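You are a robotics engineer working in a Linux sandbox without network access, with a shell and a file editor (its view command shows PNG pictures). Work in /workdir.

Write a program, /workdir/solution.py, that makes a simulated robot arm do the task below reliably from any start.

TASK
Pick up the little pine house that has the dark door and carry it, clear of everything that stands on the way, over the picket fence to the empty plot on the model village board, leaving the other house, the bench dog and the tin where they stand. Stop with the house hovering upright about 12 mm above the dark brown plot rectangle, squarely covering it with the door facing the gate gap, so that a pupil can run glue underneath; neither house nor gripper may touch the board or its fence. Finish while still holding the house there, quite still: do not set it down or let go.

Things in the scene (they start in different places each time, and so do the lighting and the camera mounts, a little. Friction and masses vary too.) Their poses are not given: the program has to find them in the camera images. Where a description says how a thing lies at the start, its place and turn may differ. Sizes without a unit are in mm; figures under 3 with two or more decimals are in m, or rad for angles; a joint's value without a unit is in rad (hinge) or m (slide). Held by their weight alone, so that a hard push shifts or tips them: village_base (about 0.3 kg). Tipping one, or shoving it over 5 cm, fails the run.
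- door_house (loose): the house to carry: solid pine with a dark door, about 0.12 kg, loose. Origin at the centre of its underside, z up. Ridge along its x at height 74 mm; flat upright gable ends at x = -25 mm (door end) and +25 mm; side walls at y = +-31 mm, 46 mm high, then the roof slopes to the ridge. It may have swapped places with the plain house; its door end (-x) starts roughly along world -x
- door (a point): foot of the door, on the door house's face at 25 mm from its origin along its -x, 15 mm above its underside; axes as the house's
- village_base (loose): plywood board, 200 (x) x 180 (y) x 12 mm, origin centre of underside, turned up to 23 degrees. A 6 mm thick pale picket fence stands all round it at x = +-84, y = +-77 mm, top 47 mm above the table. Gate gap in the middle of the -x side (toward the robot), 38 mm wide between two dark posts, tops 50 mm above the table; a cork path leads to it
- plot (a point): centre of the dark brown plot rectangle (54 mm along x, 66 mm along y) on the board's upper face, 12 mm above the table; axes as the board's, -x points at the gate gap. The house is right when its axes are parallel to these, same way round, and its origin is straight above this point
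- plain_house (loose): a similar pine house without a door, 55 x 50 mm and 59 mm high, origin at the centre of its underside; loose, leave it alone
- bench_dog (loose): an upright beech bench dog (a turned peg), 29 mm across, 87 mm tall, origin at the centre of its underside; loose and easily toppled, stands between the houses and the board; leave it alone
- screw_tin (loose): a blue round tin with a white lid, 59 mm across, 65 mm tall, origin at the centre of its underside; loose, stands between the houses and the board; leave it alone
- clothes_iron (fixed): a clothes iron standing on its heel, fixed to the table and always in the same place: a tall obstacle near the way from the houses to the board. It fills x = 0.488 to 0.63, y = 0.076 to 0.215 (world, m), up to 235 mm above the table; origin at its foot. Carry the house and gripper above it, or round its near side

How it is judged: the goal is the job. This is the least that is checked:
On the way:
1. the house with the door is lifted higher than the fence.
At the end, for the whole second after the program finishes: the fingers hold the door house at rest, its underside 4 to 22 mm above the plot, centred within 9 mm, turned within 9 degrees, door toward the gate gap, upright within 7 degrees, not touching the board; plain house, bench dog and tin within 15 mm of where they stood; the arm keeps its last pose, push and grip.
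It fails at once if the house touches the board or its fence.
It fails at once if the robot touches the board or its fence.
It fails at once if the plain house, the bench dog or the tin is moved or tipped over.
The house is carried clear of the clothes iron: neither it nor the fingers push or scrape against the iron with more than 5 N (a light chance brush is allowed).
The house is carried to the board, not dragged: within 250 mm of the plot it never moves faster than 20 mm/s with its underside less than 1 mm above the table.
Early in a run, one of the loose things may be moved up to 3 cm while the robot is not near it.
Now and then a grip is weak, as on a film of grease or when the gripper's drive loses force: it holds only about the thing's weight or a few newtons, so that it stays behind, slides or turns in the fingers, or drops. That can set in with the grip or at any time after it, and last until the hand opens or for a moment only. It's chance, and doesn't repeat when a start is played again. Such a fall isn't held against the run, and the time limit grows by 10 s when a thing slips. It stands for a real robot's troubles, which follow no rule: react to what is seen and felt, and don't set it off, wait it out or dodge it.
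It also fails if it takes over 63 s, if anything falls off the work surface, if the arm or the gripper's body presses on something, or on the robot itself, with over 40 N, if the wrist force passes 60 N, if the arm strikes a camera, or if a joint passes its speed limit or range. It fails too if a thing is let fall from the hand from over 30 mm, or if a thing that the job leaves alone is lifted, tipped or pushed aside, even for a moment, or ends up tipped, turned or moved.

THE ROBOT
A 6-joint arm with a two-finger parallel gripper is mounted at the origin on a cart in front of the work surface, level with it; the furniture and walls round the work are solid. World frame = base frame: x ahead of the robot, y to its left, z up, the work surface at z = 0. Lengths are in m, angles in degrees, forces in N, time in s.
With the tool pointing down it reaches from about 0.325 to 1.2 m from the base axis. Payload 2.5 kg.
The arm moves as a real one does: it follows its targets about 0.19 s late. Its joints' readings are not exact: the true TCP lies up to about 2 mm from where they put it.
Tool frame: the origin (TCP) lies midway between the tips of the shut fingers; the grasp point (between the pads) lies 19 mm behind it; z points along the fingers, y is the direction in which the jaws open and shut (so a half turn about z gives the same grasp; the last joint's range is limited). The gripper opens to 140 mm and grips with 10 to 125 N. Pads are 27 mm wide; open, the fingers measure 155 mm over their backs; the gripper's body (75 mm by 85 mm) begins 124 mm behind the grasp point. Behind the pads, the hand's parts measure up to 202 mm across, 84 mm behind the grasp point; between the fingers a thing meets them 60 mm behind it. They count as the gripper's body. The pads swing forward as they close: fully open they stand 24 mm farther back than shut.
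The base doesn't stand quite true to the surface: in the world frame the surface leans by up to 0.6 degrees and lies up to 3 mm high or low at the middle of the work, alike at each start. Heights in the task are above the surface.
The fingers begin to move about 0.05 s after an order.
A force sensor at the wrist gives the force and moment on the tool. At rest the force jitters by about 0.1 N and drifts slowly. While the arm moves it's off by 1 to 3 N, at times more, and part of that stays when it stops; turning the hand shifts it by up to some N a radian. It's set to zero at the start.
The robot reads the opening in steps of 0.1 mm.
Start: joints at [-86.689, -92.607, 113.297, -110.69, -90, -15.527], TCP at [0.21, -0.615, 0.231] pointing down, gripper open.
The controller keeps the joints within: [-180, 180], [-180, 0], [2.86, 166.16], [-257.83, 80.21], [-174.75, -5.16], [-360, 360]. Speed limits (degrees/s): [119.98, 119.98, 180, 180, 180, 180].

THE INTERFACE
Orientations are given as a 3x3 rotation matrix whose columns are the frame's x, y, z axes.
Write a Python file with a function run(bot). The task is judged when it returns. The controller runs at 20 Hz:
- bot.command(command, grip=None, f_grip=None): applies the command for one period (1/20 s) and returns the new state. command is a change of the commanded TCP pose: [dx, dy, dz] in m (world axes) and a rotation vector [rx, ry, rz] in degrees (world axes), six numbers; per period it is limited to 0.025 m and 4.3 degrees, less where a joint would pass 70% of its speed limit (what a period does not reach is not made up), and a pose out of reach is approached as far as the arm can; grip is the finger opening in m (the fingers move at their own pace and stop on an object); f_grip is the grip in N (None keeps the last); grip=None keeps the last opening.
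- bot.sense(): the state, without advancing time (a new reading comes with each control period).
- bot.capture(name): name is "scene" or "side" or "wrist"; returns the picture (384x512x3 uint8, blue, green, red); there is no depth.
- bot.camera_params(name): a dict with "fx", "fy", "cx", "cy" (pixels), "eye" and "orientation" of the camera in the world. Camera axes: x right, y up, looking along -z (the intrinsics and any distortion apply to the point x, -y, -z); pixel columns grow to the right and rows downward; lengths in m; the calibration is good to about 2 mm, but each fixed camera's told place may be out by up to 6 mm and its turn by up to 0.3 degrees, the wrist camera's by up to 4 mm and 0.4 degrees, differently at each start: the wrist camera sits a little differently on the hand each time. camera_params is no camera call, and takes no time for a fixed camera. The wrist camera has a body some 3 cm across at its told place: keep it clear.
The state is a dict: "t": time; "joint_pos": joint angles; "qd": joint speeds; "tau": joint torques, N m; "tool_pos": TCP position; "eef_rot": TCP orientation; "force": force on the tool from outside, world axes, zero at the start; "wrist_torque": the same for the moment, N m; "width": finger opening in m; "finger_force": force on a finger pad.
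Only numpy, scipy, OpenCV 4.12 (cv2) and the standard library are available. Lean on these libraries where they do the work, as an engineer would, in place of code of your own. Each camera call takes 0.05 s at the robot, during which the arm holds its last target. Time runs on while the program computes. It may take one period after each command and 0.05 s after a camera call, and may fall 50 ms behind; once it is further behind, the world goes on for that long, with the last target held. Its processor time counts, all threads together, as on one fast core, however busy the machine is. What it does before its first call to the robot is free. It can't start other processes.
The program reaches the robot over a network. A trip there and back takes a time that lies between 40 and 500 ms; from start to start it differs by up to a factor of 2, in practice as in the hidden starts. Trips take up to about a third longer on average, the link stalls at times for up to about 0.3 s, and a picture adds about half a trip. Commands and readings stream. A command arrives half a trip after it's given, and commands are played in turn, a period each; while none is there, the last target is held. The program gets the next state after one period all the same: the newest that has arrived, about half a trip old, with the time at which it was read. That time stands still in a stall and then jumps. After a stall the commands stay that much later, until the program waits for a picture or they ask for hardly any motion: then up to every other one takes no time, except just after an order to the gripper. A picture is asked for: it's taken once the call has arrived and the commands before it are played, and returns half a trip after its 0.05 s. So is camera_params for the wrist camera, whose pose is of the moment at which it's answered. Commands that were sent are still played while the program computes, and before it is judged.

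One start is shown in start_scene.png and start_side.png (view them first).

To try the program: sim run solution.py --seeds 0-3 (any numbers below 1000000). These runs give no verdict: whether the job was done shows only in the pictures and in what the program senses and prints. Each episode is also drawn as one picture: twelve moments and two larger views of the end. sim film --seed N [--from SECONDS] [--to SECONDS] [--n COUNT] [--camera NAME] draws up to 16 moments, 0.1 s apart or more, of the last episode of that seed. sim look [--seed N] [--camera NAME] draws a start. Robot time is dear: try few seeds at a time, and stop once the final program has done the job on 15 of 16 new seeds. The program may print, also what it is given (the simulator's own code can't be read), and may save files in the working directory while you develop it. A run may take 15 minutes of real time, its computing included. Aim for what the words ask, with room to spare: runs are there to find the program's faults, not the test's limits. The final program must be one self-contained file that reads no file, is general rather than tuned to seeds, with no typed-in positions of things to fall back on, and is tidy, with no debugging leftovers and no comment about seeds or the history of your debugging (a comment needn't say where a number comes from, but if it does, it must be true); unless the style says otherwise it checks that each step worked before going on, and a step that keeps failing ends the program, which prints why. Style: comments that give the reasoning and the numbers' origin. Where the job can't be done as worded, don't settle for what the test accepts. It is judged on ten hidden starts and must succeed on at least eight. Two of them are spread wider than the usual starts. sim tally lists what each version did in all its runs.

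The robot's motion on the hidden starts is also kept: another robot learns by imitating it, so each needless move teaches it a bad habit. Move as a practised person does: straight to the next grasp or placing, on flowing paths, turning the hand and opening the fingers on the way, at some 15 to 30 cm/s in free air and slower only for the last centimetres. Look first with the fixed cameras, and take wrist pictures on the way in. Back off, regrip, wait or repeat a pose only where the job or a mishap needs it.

View /workdir/start_scene.png

View /workdir/start_side.png

```bash
cd /workdir; ls -la; sim --help; sim run --help; sim look --help; sim film --help; nproc; python3 -c "import cv2,scipy;print(cv2.__version__,scipy.__version__)"
```

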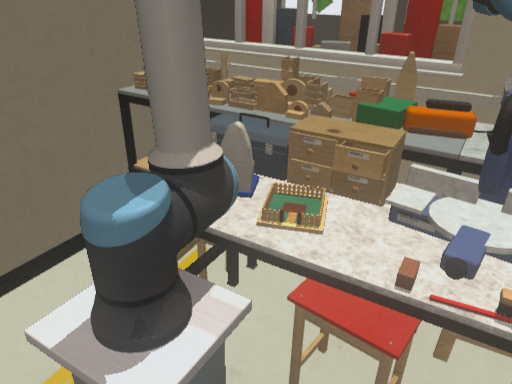

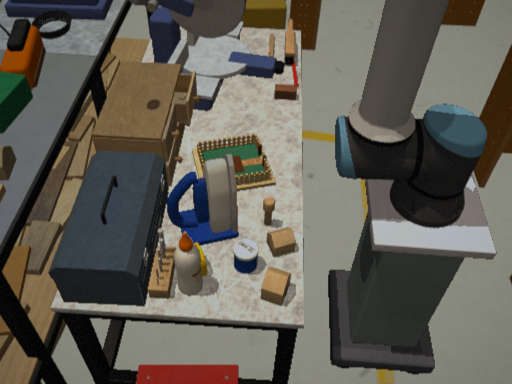

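```text
total 592
drwxr-xr-x  3 agent agent   4096 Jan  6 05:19 .
drwxr-xr-x 23 root  root    4096 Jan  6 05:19 ..
drwxr-xr-x  2 agent agent   4096 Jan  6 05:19 pics
-rw-r--r--  1 agent agent 291222 Jan  1  1970 start_scene.png
-rw-r--r--  1 agent agent 298363 Jan  1  1970 start_side.png
usage: sim [-h] {run,look,film,tally} ...

positional arguments:
  {run,look,film,tally}

options:
  -h, --help            show this help message and exit
usage: sim run [-h] [--seeds SEEDS] [--film] program

positional arguments:
  program

options:
  -h, --help     show this help message and exit
  --seeds SEEDS
  --film
usage: sim look [-h] [--seed SEED] [--camera CAMERA]

options:
  -h, --help       show this help message and exit
  --seed SEED
  --camera CAMERA
usage: sim film [-h] [--seed SEED] [--from START] [--to STOP] [--n N]
                [--camera CAMERA]

options:
  -h, --help       show this help message and exit
  --seed SEED
  --from START
  --to STOP
  --n N
  --camera CAMERA
4
4.12.0 1.16.1
```

```bash
cd /workdir; for s in 0 1 2 3 4 5; do sim look --seed $s --camera side; sim look --seed $s --camera scene; done; sim look --seed 0 --camera wrist; sim look --seed 0; ls -la pics; sim tally
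```

```text
picture: /workdir/pics/look_1.png
picture: /workdir/pics/look_2.png
picture: /workdir/pics/look_3.png
picture: /workdir/pics/look_4.png
picture: /workdir/pics/look_5.png
picture: /workdir/pics/look_6.png
picture: /workdir/pics/look_7.png
picture: /workdir/pics/look_8.png
picture: /workdir/pics/look_9.png
picture: /workdir/pics/look_10.png
picture: /workdir/pics/look_11.png
picture: /workdir/pics/look_12.png
picture: /workdir/pics/look_13.png
picture: /workdir/pics/look_14.png
total 4028
drwxr-xr-x 2 agent agent   4096 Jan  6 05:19 .
drwxr-xr-x 3 agent agent   4096 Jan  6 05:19 ..
-rw-r--r-- 1 agent agent 290038 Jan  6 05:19 look_1.png
-rw-r--r-- 1 agent agent 298405 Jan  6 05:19 look_10.png
-rw-r--r-- 1 agent agent 299745 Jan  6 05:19 look_11.png
-rw-r--r-- 1 agent agent 300436 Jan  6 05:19 look_12.png
-rw-r--r-- 1 agent agent 248220 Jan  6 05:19 look_13.png
-rw-r--r-- 1 agent agent 287647 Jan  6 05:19 look_14.png
-rw-r--r-- 1 agent agent 287647 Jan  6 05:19 look_2.png
-rw-r--r-- 1 agent agent 293718 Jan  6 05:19 look_3.png
-rw-r--r-- 1 agent agent 297580 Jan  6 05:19 look_4.png
-rw-r--r-- 1 agent agent 293899 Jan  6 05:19 look_5.png
-rw-r--r-- 1 agent agent 300200 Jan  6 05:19 look_6.png
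-rw-r--r-- 1 agent agent 295922 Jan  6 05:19 look_7.png
-rw-r--r-- 1 agent agent 303324 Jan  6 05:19 look_8.png
-rw-r--r-- 1 agent agent 288647 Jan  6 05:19 look_9.png
no runs yet
```

```bash
cd /workdir; mkdir -p dev d; cat > dev/probe.py <<'E'
import numpy as np, cv2, pickle, glob
def run(bot):
    s=bot.sense(); print(s)
    n=len(glob.glob('d/probe*.pkl'))
    D={}
    for c in ['scene','side','wrist']:
        p=bot.camera_params(c); im=bot.capture(c); print(c,p,bot.sense()['t'])
        D[c]=(im,p)
    D['s']=s
    pickle.dump(D,open(f'd/probe{n}.pkl','wb'))
E
sim run dev/probe.py --seeds 0
python3 -c "
import cv2,numpy as np
a=[cv2.imread(f'pics/look_{i}.png') for i in range(1,13)]
cv2.imwrite('d/a.png',np.vstack([np.hstack([cv2.resize(x[100:340,130:350],None,fx=2.5,fy=2.5,interpolation=cv2.INTER_CUBIC) for x in a[0::2][k:k+3]]) for k in (0,3)]))
cv2.imwrite('d/b.png',np.vstack([np.hstack(a[1::2][k:k+3]) for k in (0,3)]))
"; ls d
```

View /workdir/d/a.png

View /workdir/d/b.png

View /workdir/pics/look_13.png

```text
seed 0: ran (1.92 s)
  peaks (forces smoothed over 0.04 s; joint_speed as a share of its limit): {'wrist_N': 0.03, 'joint_speed': 0.0}
  printed:
    {'t': 0.0, 'joint_pos': array([ -86.69000456,  -92.60799114,  113.29953683, -110.68915228,
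            -90.00020694,  -15.53105656]), 'qd': array([ 0.09162517, -0.06904354, -0.21490103, -0.07967595, -0.22909273,
           -0.00440454]), 'tau': array([-2.08710966e-01, -3.95684434e+01, -4.48477093e+01, -4.28838810e+00,
            3.39869632e-03,  3.16070846e-03]), 'tool_pos': array([ 0.20986757, -0.61516922,  0.23118874]), 'eef_rot': array([[ 3.22943880e-01, -9.46418116e-01, -6.01766928e-06],
           [-9.46418115e-01, -3.22943880e-01,  4.14944867e-05],
           [-4.12145034e-05, -7.70515930e-06, -9.99999999e-01]]), 'force': array([0., 0., 0.]), 'wrist_torque': array([-4.67192297e-05, -6.57354488e-04,  3.97640566e-04]), 'finger_force': 0.0, 'width': 0.13999999999999999}
    scene {'fx': 397.45120322145533, 'fy': 397.45120322145533, 'cx': 255.3434229383284, 'cy': 191.13783162396982, 'eye': array([-0.37568025, -0.49061785,  0.57410833]), 'orientation': array([[ 0.50768009,  0.4347063 , -0.74383558],
           [-0.86069655,  0.21758328, -0.4602814 ],
           [-0.03824104,  0.87389241,  0.48461291]])} 0.1333
    side {'fx': 514.0524716851393, 'fy': 514.0524716851393, 'cx': 248.4304379887277, 'cy': 188.0669090133531, 'eye': array([0.39771815, 0.94687807, 0.98911517]), 'orientation': array([[-0.99873958,  0.03116772, -0.03934229],
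           [-0.04979655, -0.71350625,  0.69887705],
           [-0.00628857,  0.69995528,  0.71415898]])} 0.3167
    wrist {'fx': 289.35422936790127, 'fy': 289.35422936790127, 'cx': 255.25672019042258, 'cy': 185.50109337393863, 'eye': array([ 0.24751825, -0.68824528,  0.45495211]), 'orientation': array([[-9.46571062e-01,  3.13277722e-01,  7.65525495e-02],
           [-3.22494894e-01, -9.19134250e-01, -2.26250465e-01],
           [-5.17160150e-04, -2.38849949e-01,  9.71056350e-01]])} 0.5833
1 run
a.png
b.png
probe0.pkl
```

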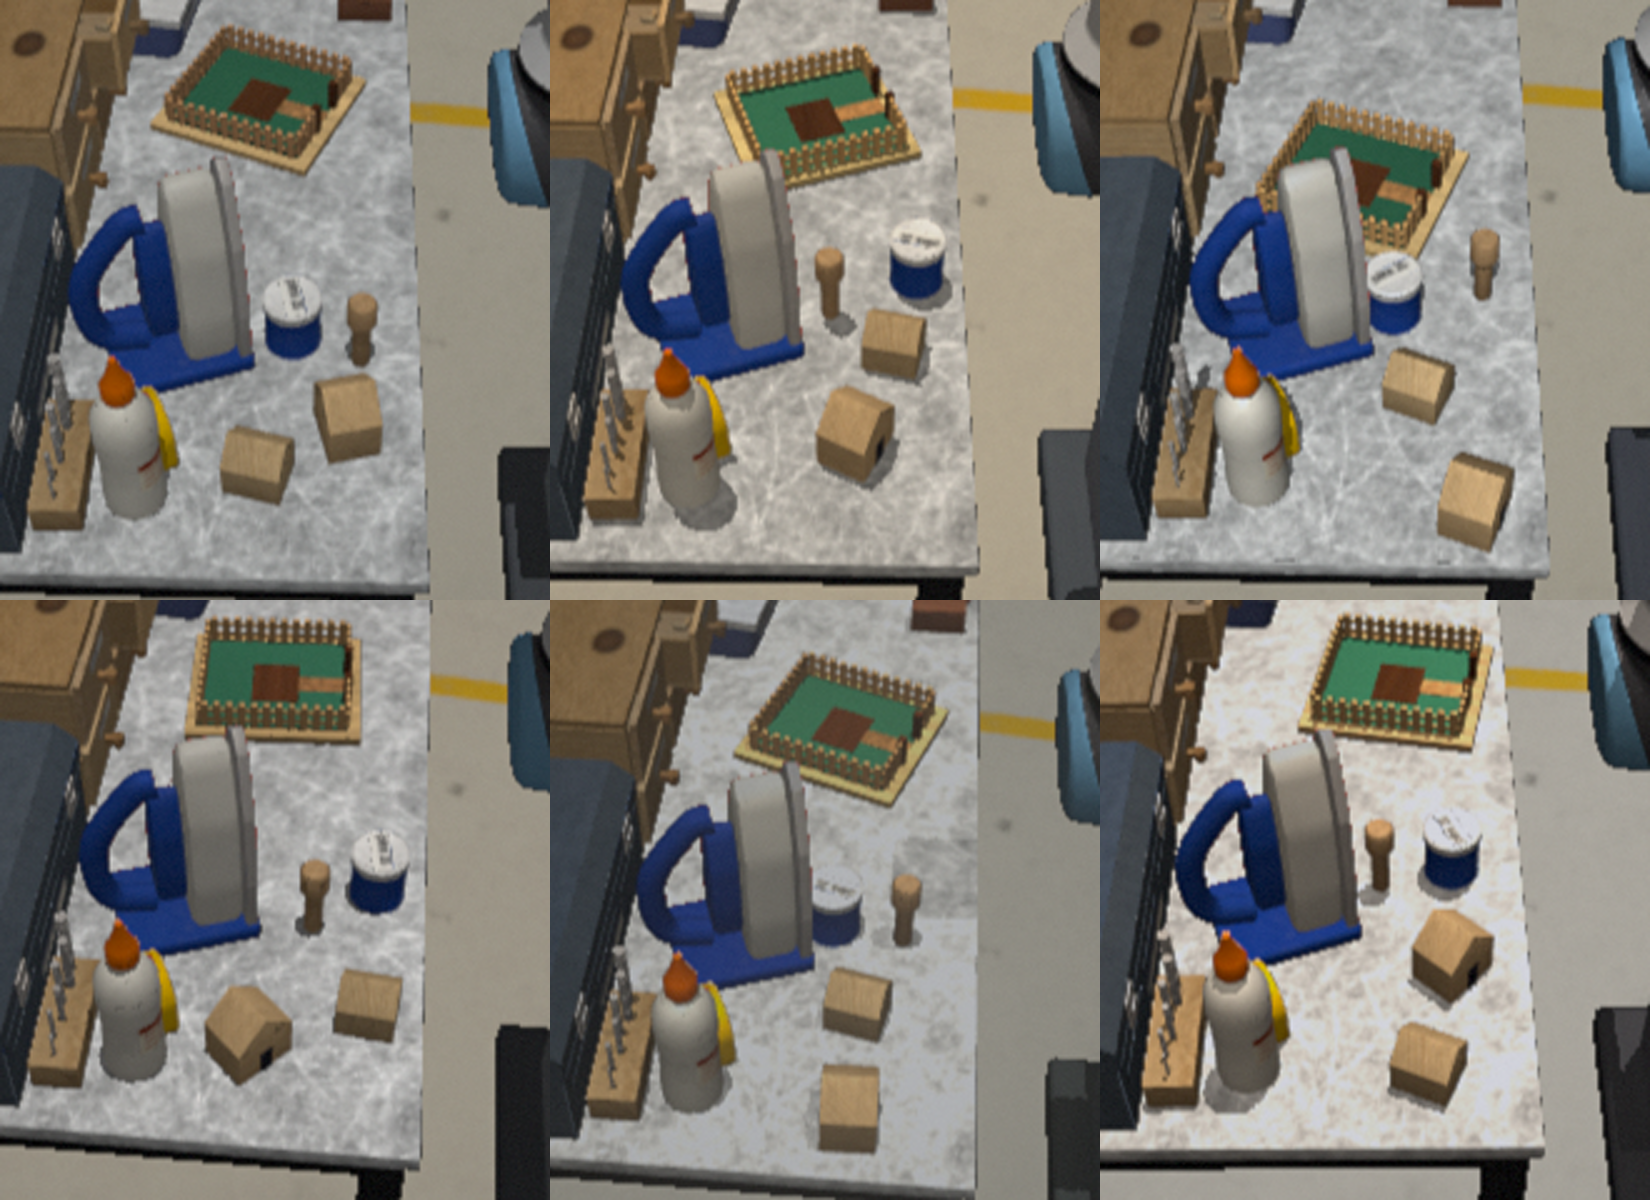

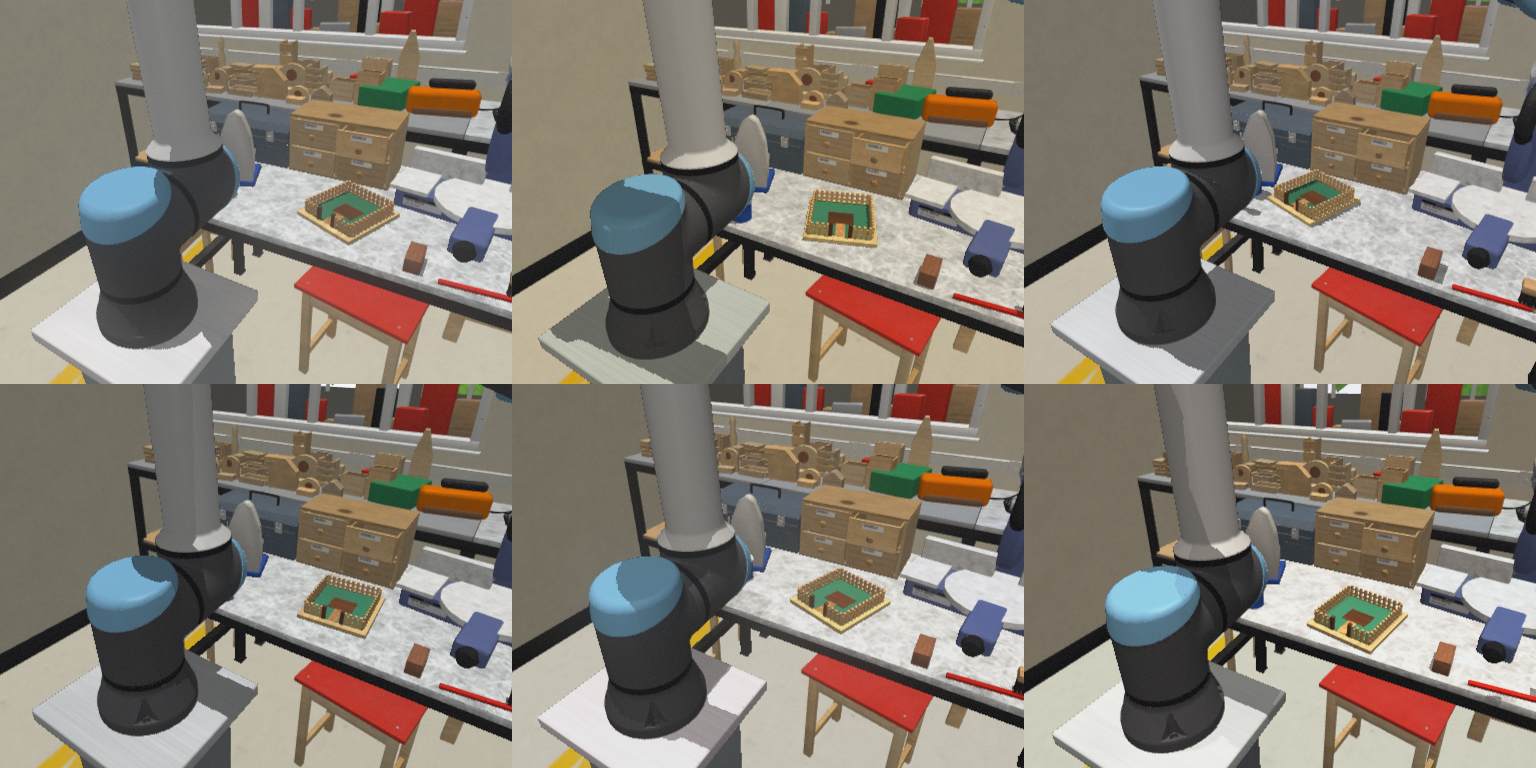

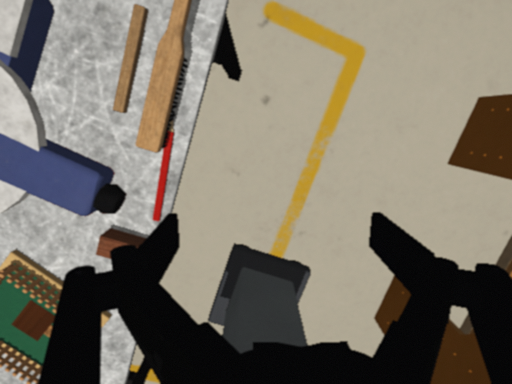

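```bash
cd /workdir; mkdir -p d/looks; for s in $(seq 6 29); do f=$(sim look --seed $s --camera side | awk '{print $2}'); mv $f d/looks/s$s.png; done
for s in 0 1 2 3 4 5; do cp pics/look_$((2*s+1)).png d/looks/s$s.png; done
cat > dev/rect.py <<'E'
import cv2,numpy as np,pickle
D=pickle.load(open('d/probe0.pkl','rb'))
im0,p=D['side']
def proj(P,p):
    q=(P-p['eye'])@p['orientation']
    return np.stack([p['cx']+p['fx']*q[...,0]/-q[...,2],p['cy']+p['fy']*q[...,1]/q[...,2]],-1)
sift=cv2.SIFT_create(); k0,d0=sift.detectAndCompute(im0,None)
X,Y=np.meshgrid(np.arange(0.66,0.28,-0.00125),np.arange(-0.32,0.48,0.00125))
uv=proj(np.stack([X,Y,0*X],-1),p).astype('f4')
out=[]
for s in range(30):
    im=cv2.imread(f'd/looks/s{s}.png'); k,d=sift.detectAndCompute(im,None)
    m=[a for a,b in cv2.BFMatcher().knnMatch(d,d0,2) if a.distance<.75*b.distance]
    H,_=cv2.findHomography(np.float32([k[a.queryIdx].pt for a in m]),np.float32([k0[a.trainIdx].pt for a in m]),cv2.RANSAC,3)
    r=cv2.remap(cv2.warpPerspective(im,H,(512,384)),uv[...,0],uv[...,1],cv2.INTER_CUBIC)
    f=lambda x,y:(int((0.66-x)/.00125),int((y+.32)/.00125))
    for x in (.4,.5,.6): cv2.line(r,f(x,-.32),f(x,.48),(0,0,255),1)
    for y in np.arange(-.3,.5,.1): cv2.line(r,f(.66,y),f(.28,y),(0,0,255) if abs(y)>.01 else (255,0,0),1)
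    cv2.rectangle(r,f(.488,.076),f(.63,.215),(0,255,0)); cv2.putText(r,str(s),(5,20),0,.7,(0,255,255),2)
    out.append(r)
cv2.imwrite('d/a.png',np.vstack([np.hstack(out[k:k+6]) for k in (0,6)]))
cv2.imwrite('d/b.png',np.vstack([np.hstack(out[k:k+6]) for k in (12,18,24)]))
E
python3 dev/rect.py
```

View /workdir/d/a.png

View /workdir/d/b.png

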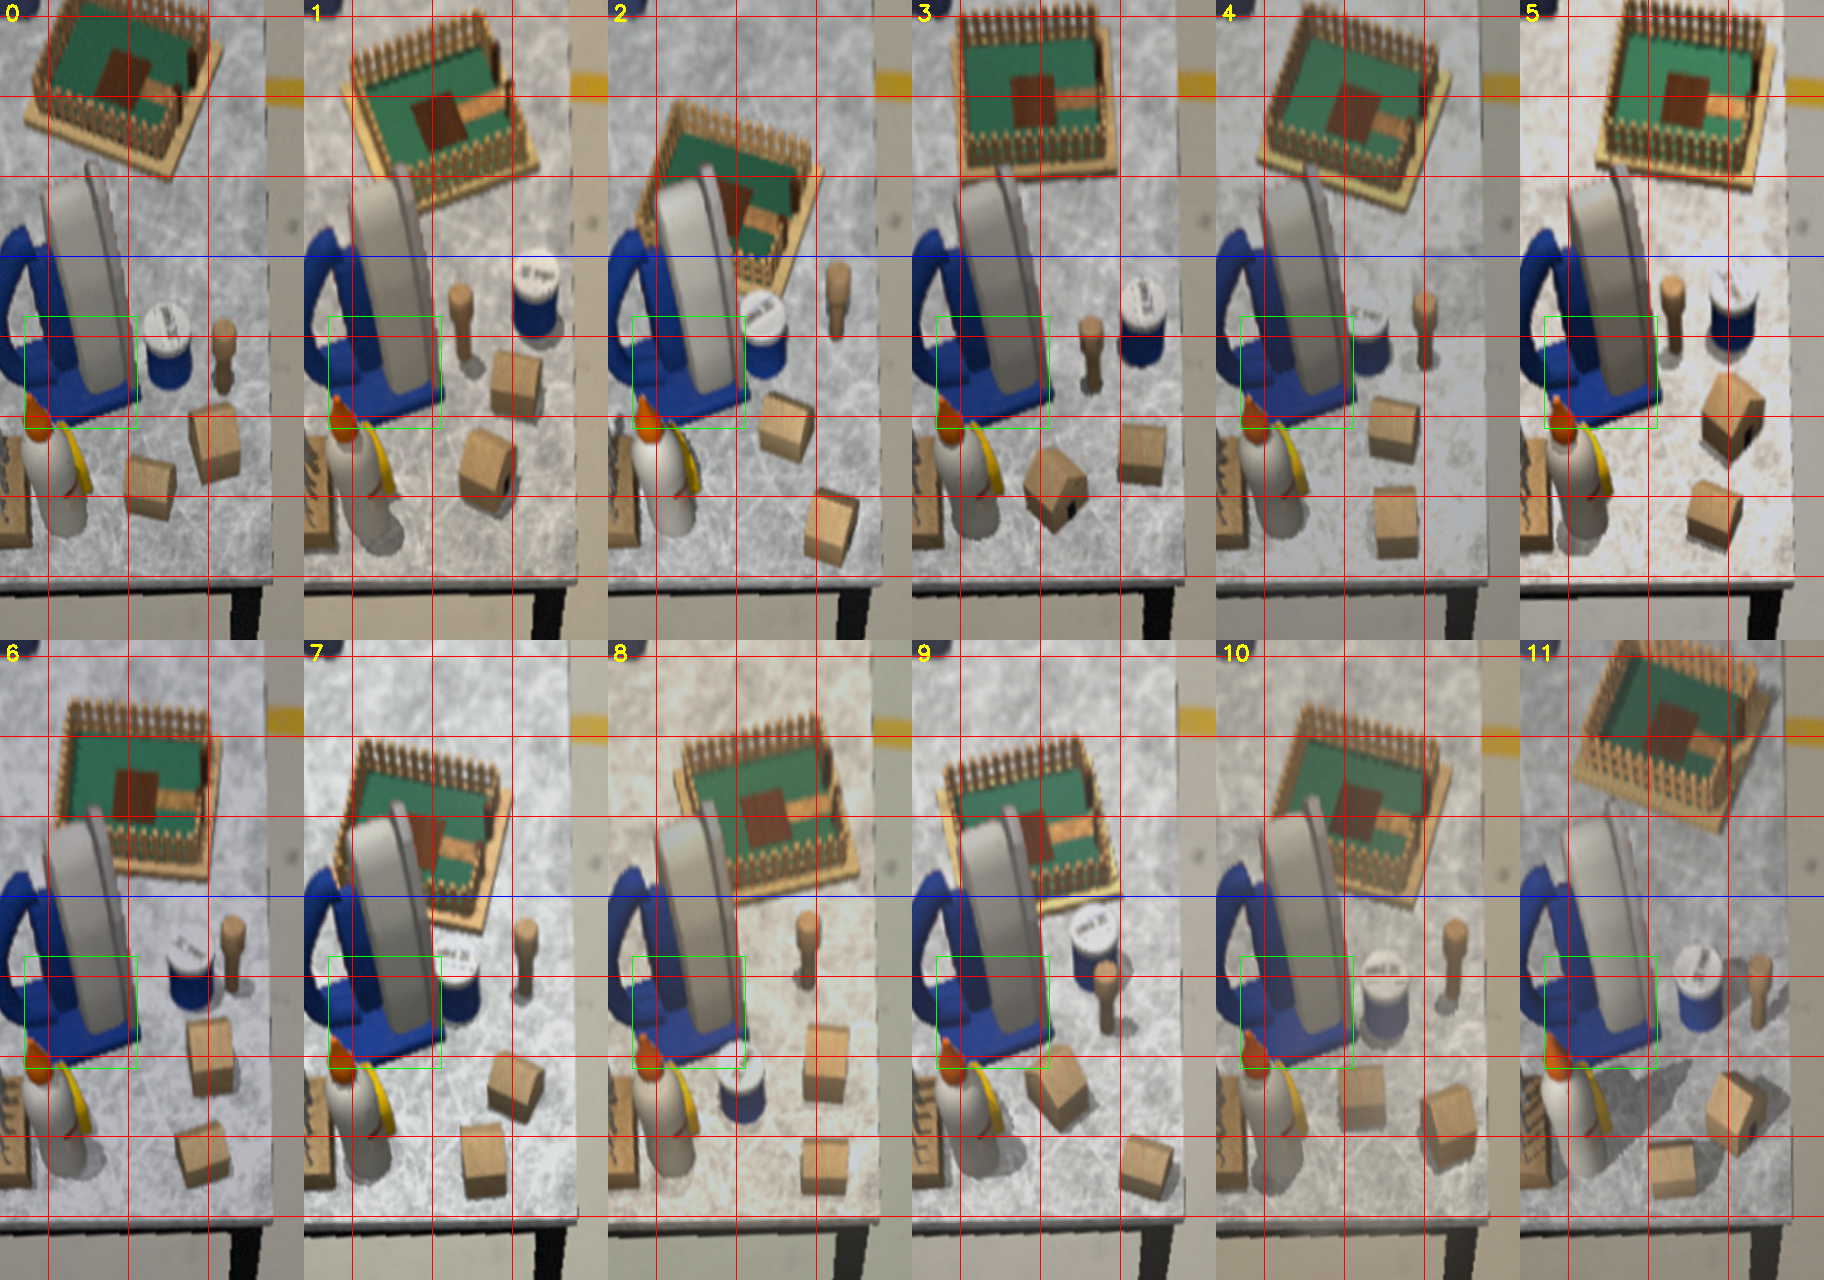

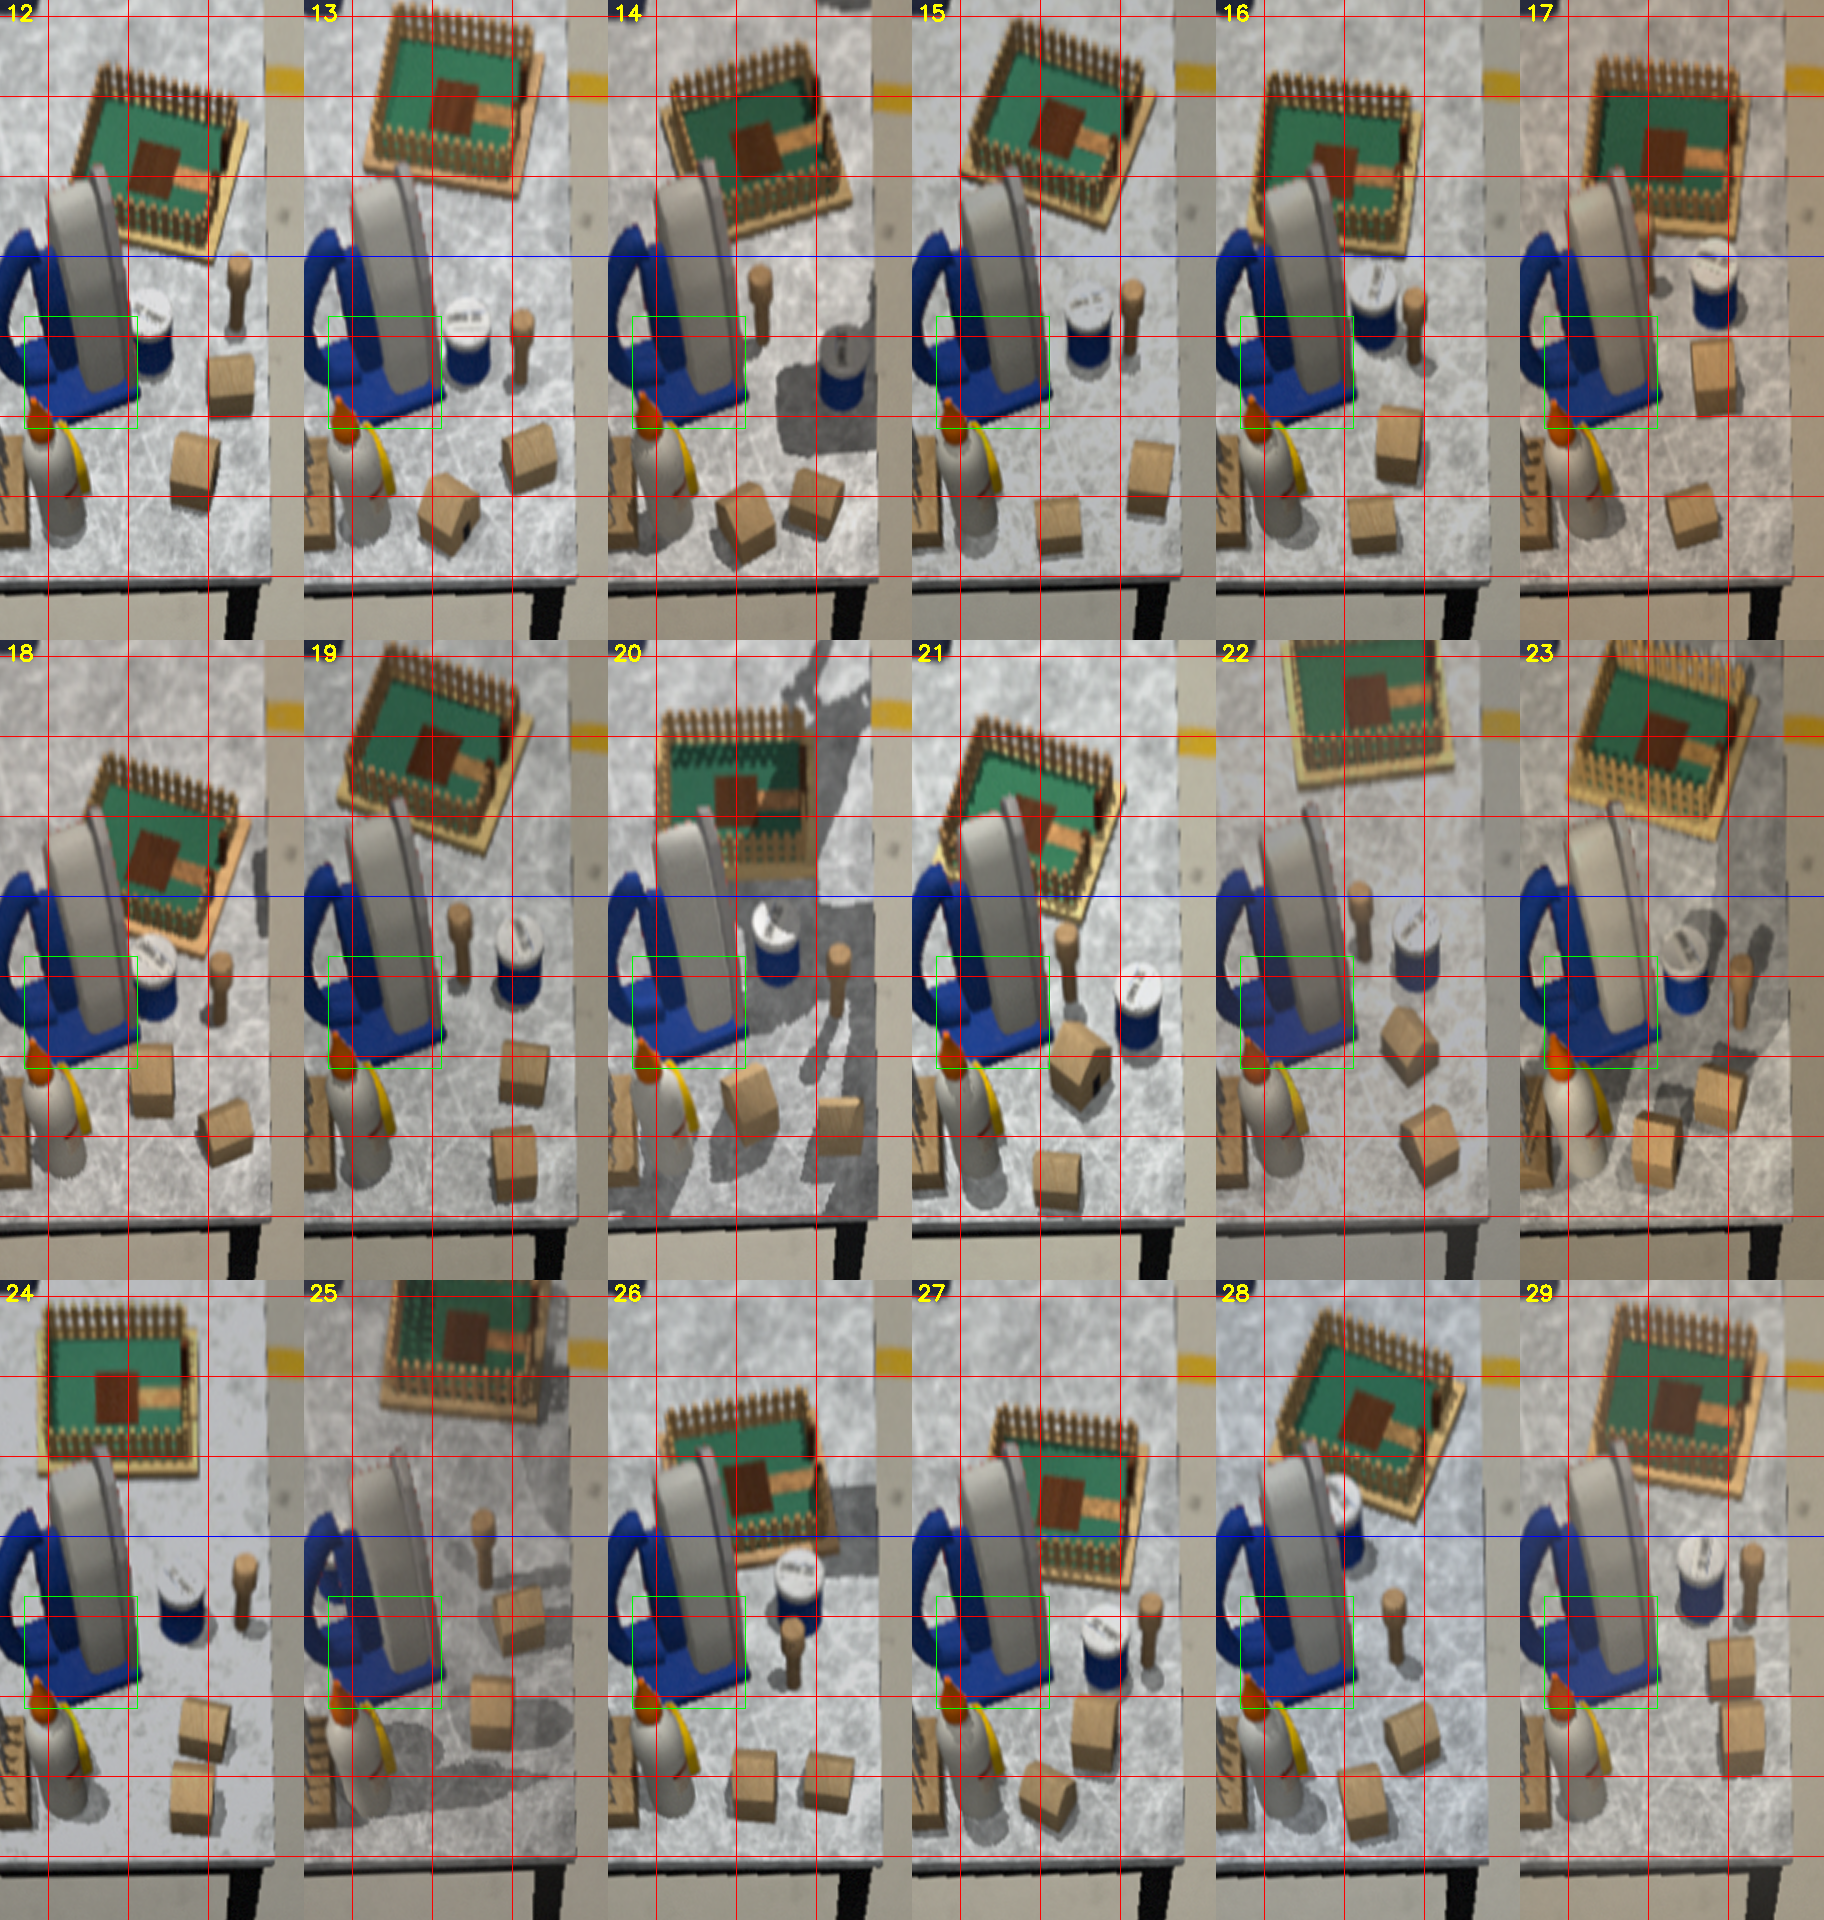

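```bash
cd /workdir; cat > dev/survey.py <<'E'
import numpy as np, cv2, pickle
from scipy.spatial.transform import Rotation as Ro
def down(yaw): return Ro.from_euler('z',yaw,degrees=True).as_matrix()@np.diag([1.,-1,-1])
def run(bot):
    s=bot.sense(); P=s['tool_pos'].copy(); R=s['eef_rot'].copy(); L=[]; log=[]
    def go(p,yaw,v=.25,grip=None):
        nonlocal P,R
        p=np.array(p,float); rv=Ro.from_matrix(down(yaw)@R.T).as_rotvec(degrees=True)
        n=int(max(np.linalg.norm(p-P)/v,np.linalg.norm(rv)/50,.3)*1.5*20)
        u=np.linspace(0,1,n+1); d=np.diff(u*u*(3-2*u))
        for k in d: s=bot.command(np.r_[(p-P)*k,rv*k],grip=grip); log.append(s)
        P=p;R=down(yaw)
    def wait(n):
        for _ in range(n): log.append(bot.command(np.zeros(6)))
    def shot(names=('wrist',)):
        wait(10)
        for c in names: L.append((c,bot.capture(c),bot.camera_params(c),bot.sense()))
        print(len(L),P,(bot.sense()['tool_pos']-P).round(4),bot.sense()['width'])
    def touch(x,y):
        nonlocal P
        go([x,y,.13],-90); go([x,y,.012],-90); wait(8); f0=bot.sense()['force'][2]
        for i in range(130):
            s=bot.command([0,0,-.0002,0,0,0]); P=P+[0,0,-.0002]
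            if s['force'][2]-f0>3: break
        print('touch',s['tool_pos'],s['force'][2]-f0); go([x,y,.13],-90)
    shot(('side','scene','wrist'))
    go([.42,-.25,.26],-90); shot()
    go([.40,0,.27],-90,grip=.076); shot()
    go([.40,.15,.27],-90); shot()
    go([.42,.27,.2],-90); shot(('wrist','side'))
    go([.42,.27,.27],-90); go([.55,.3,.28],-90); shot()
    go([.55,.15,.3],-90); shot()
    go([.38,.37,.28],-90,grip=0); shot(); touch(.38,.37)
    go([.37,-.03,.14],-90); touch(.37,-.03); shot(('wrist','side'))
    touch(.55,-.03)
    go([.37,-.35,.14],-90); touch(.37,-.35)
    go([.45,-.15,.14],-90,grip=.076); shot(('wrist','side','scene'))
    pickle.dump((L,log),open('d/survey.pkl','wb'))
E
sim run dev/survey.py --seeds 0
python3 -c "
import cv2,numpy as np,pickle
L,log=pickle.load(open('d/survey.pkl','rb'))
a=[x[1] for x in L[2:]]; a+=[a[0]*0]*(16-len(a))
cv2.imwrite('d/a.png',np.vstack([np.hstack(a[k:k+4]) for k in (0,4,8,12)]))
for c,im,p,s in L:
  if c=='wrist': print(s['eef_rot'].T@(p['eye']-s['tool_pos']), (s['eef_rot'].T@p['orientation']).round(4).tolist(),p['fx'],p['cx'],p['cy'],p.keys())
"
```

View /workdir/d/a.png

```text
seed 0: stopped at 30.37 s: the force at the wrist passed 60 N (30.37 s)
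  peaks (forces smoothed over 0.04 s; joint_speed as a share of its limit): {'wrist_N': 61.27, 'joint_speed': 0.32}
  printed:
    3 [ 0.20986757 -0.61516922  0.23118874] [ 0. -0.  0.] 0.13999999999999999
    4 [ 0.42 -0.25  0.26] [ 0.     -0.0001  0.    ] 0.13999999999999999
    5 [0.4  0.   0.27] [ 0.     -0.0001  0.    ] 0.076048
    6 [0.4  0.15 0.27] [ 0. -0.  0.] 0.076048
    8 [0.42 0.27 0.2 ] [ 0.     -0.0001 -0.    ] 0.076048
    9 [0.55 0.3  0.28] [-0. -0.  0.] 0.076048
    10 [0.55 0.15 0.3 ] [ 0. -0.  0.] 0.076048
    11 [0.38 0.37 0.28] [ 0.     -0.0001  0.    ] 0.0
    touch [0.38006497 0.36997771 0.00100366] 11.97291630788812
seed 0 drawn, picture: /workdir/pics/film_2_0.png
1 run
Traceback (most recent call last):
  File "<string>", line 3, in <module>
    L,log=pickle.load(open('d/survey.pkl','rb'))
                      ~~~~^^^^^^^^^^^^^^^^^^^^^
FileNotFoundError: [Errno 2] No such file or directory: 'd/survey.pkl'
```

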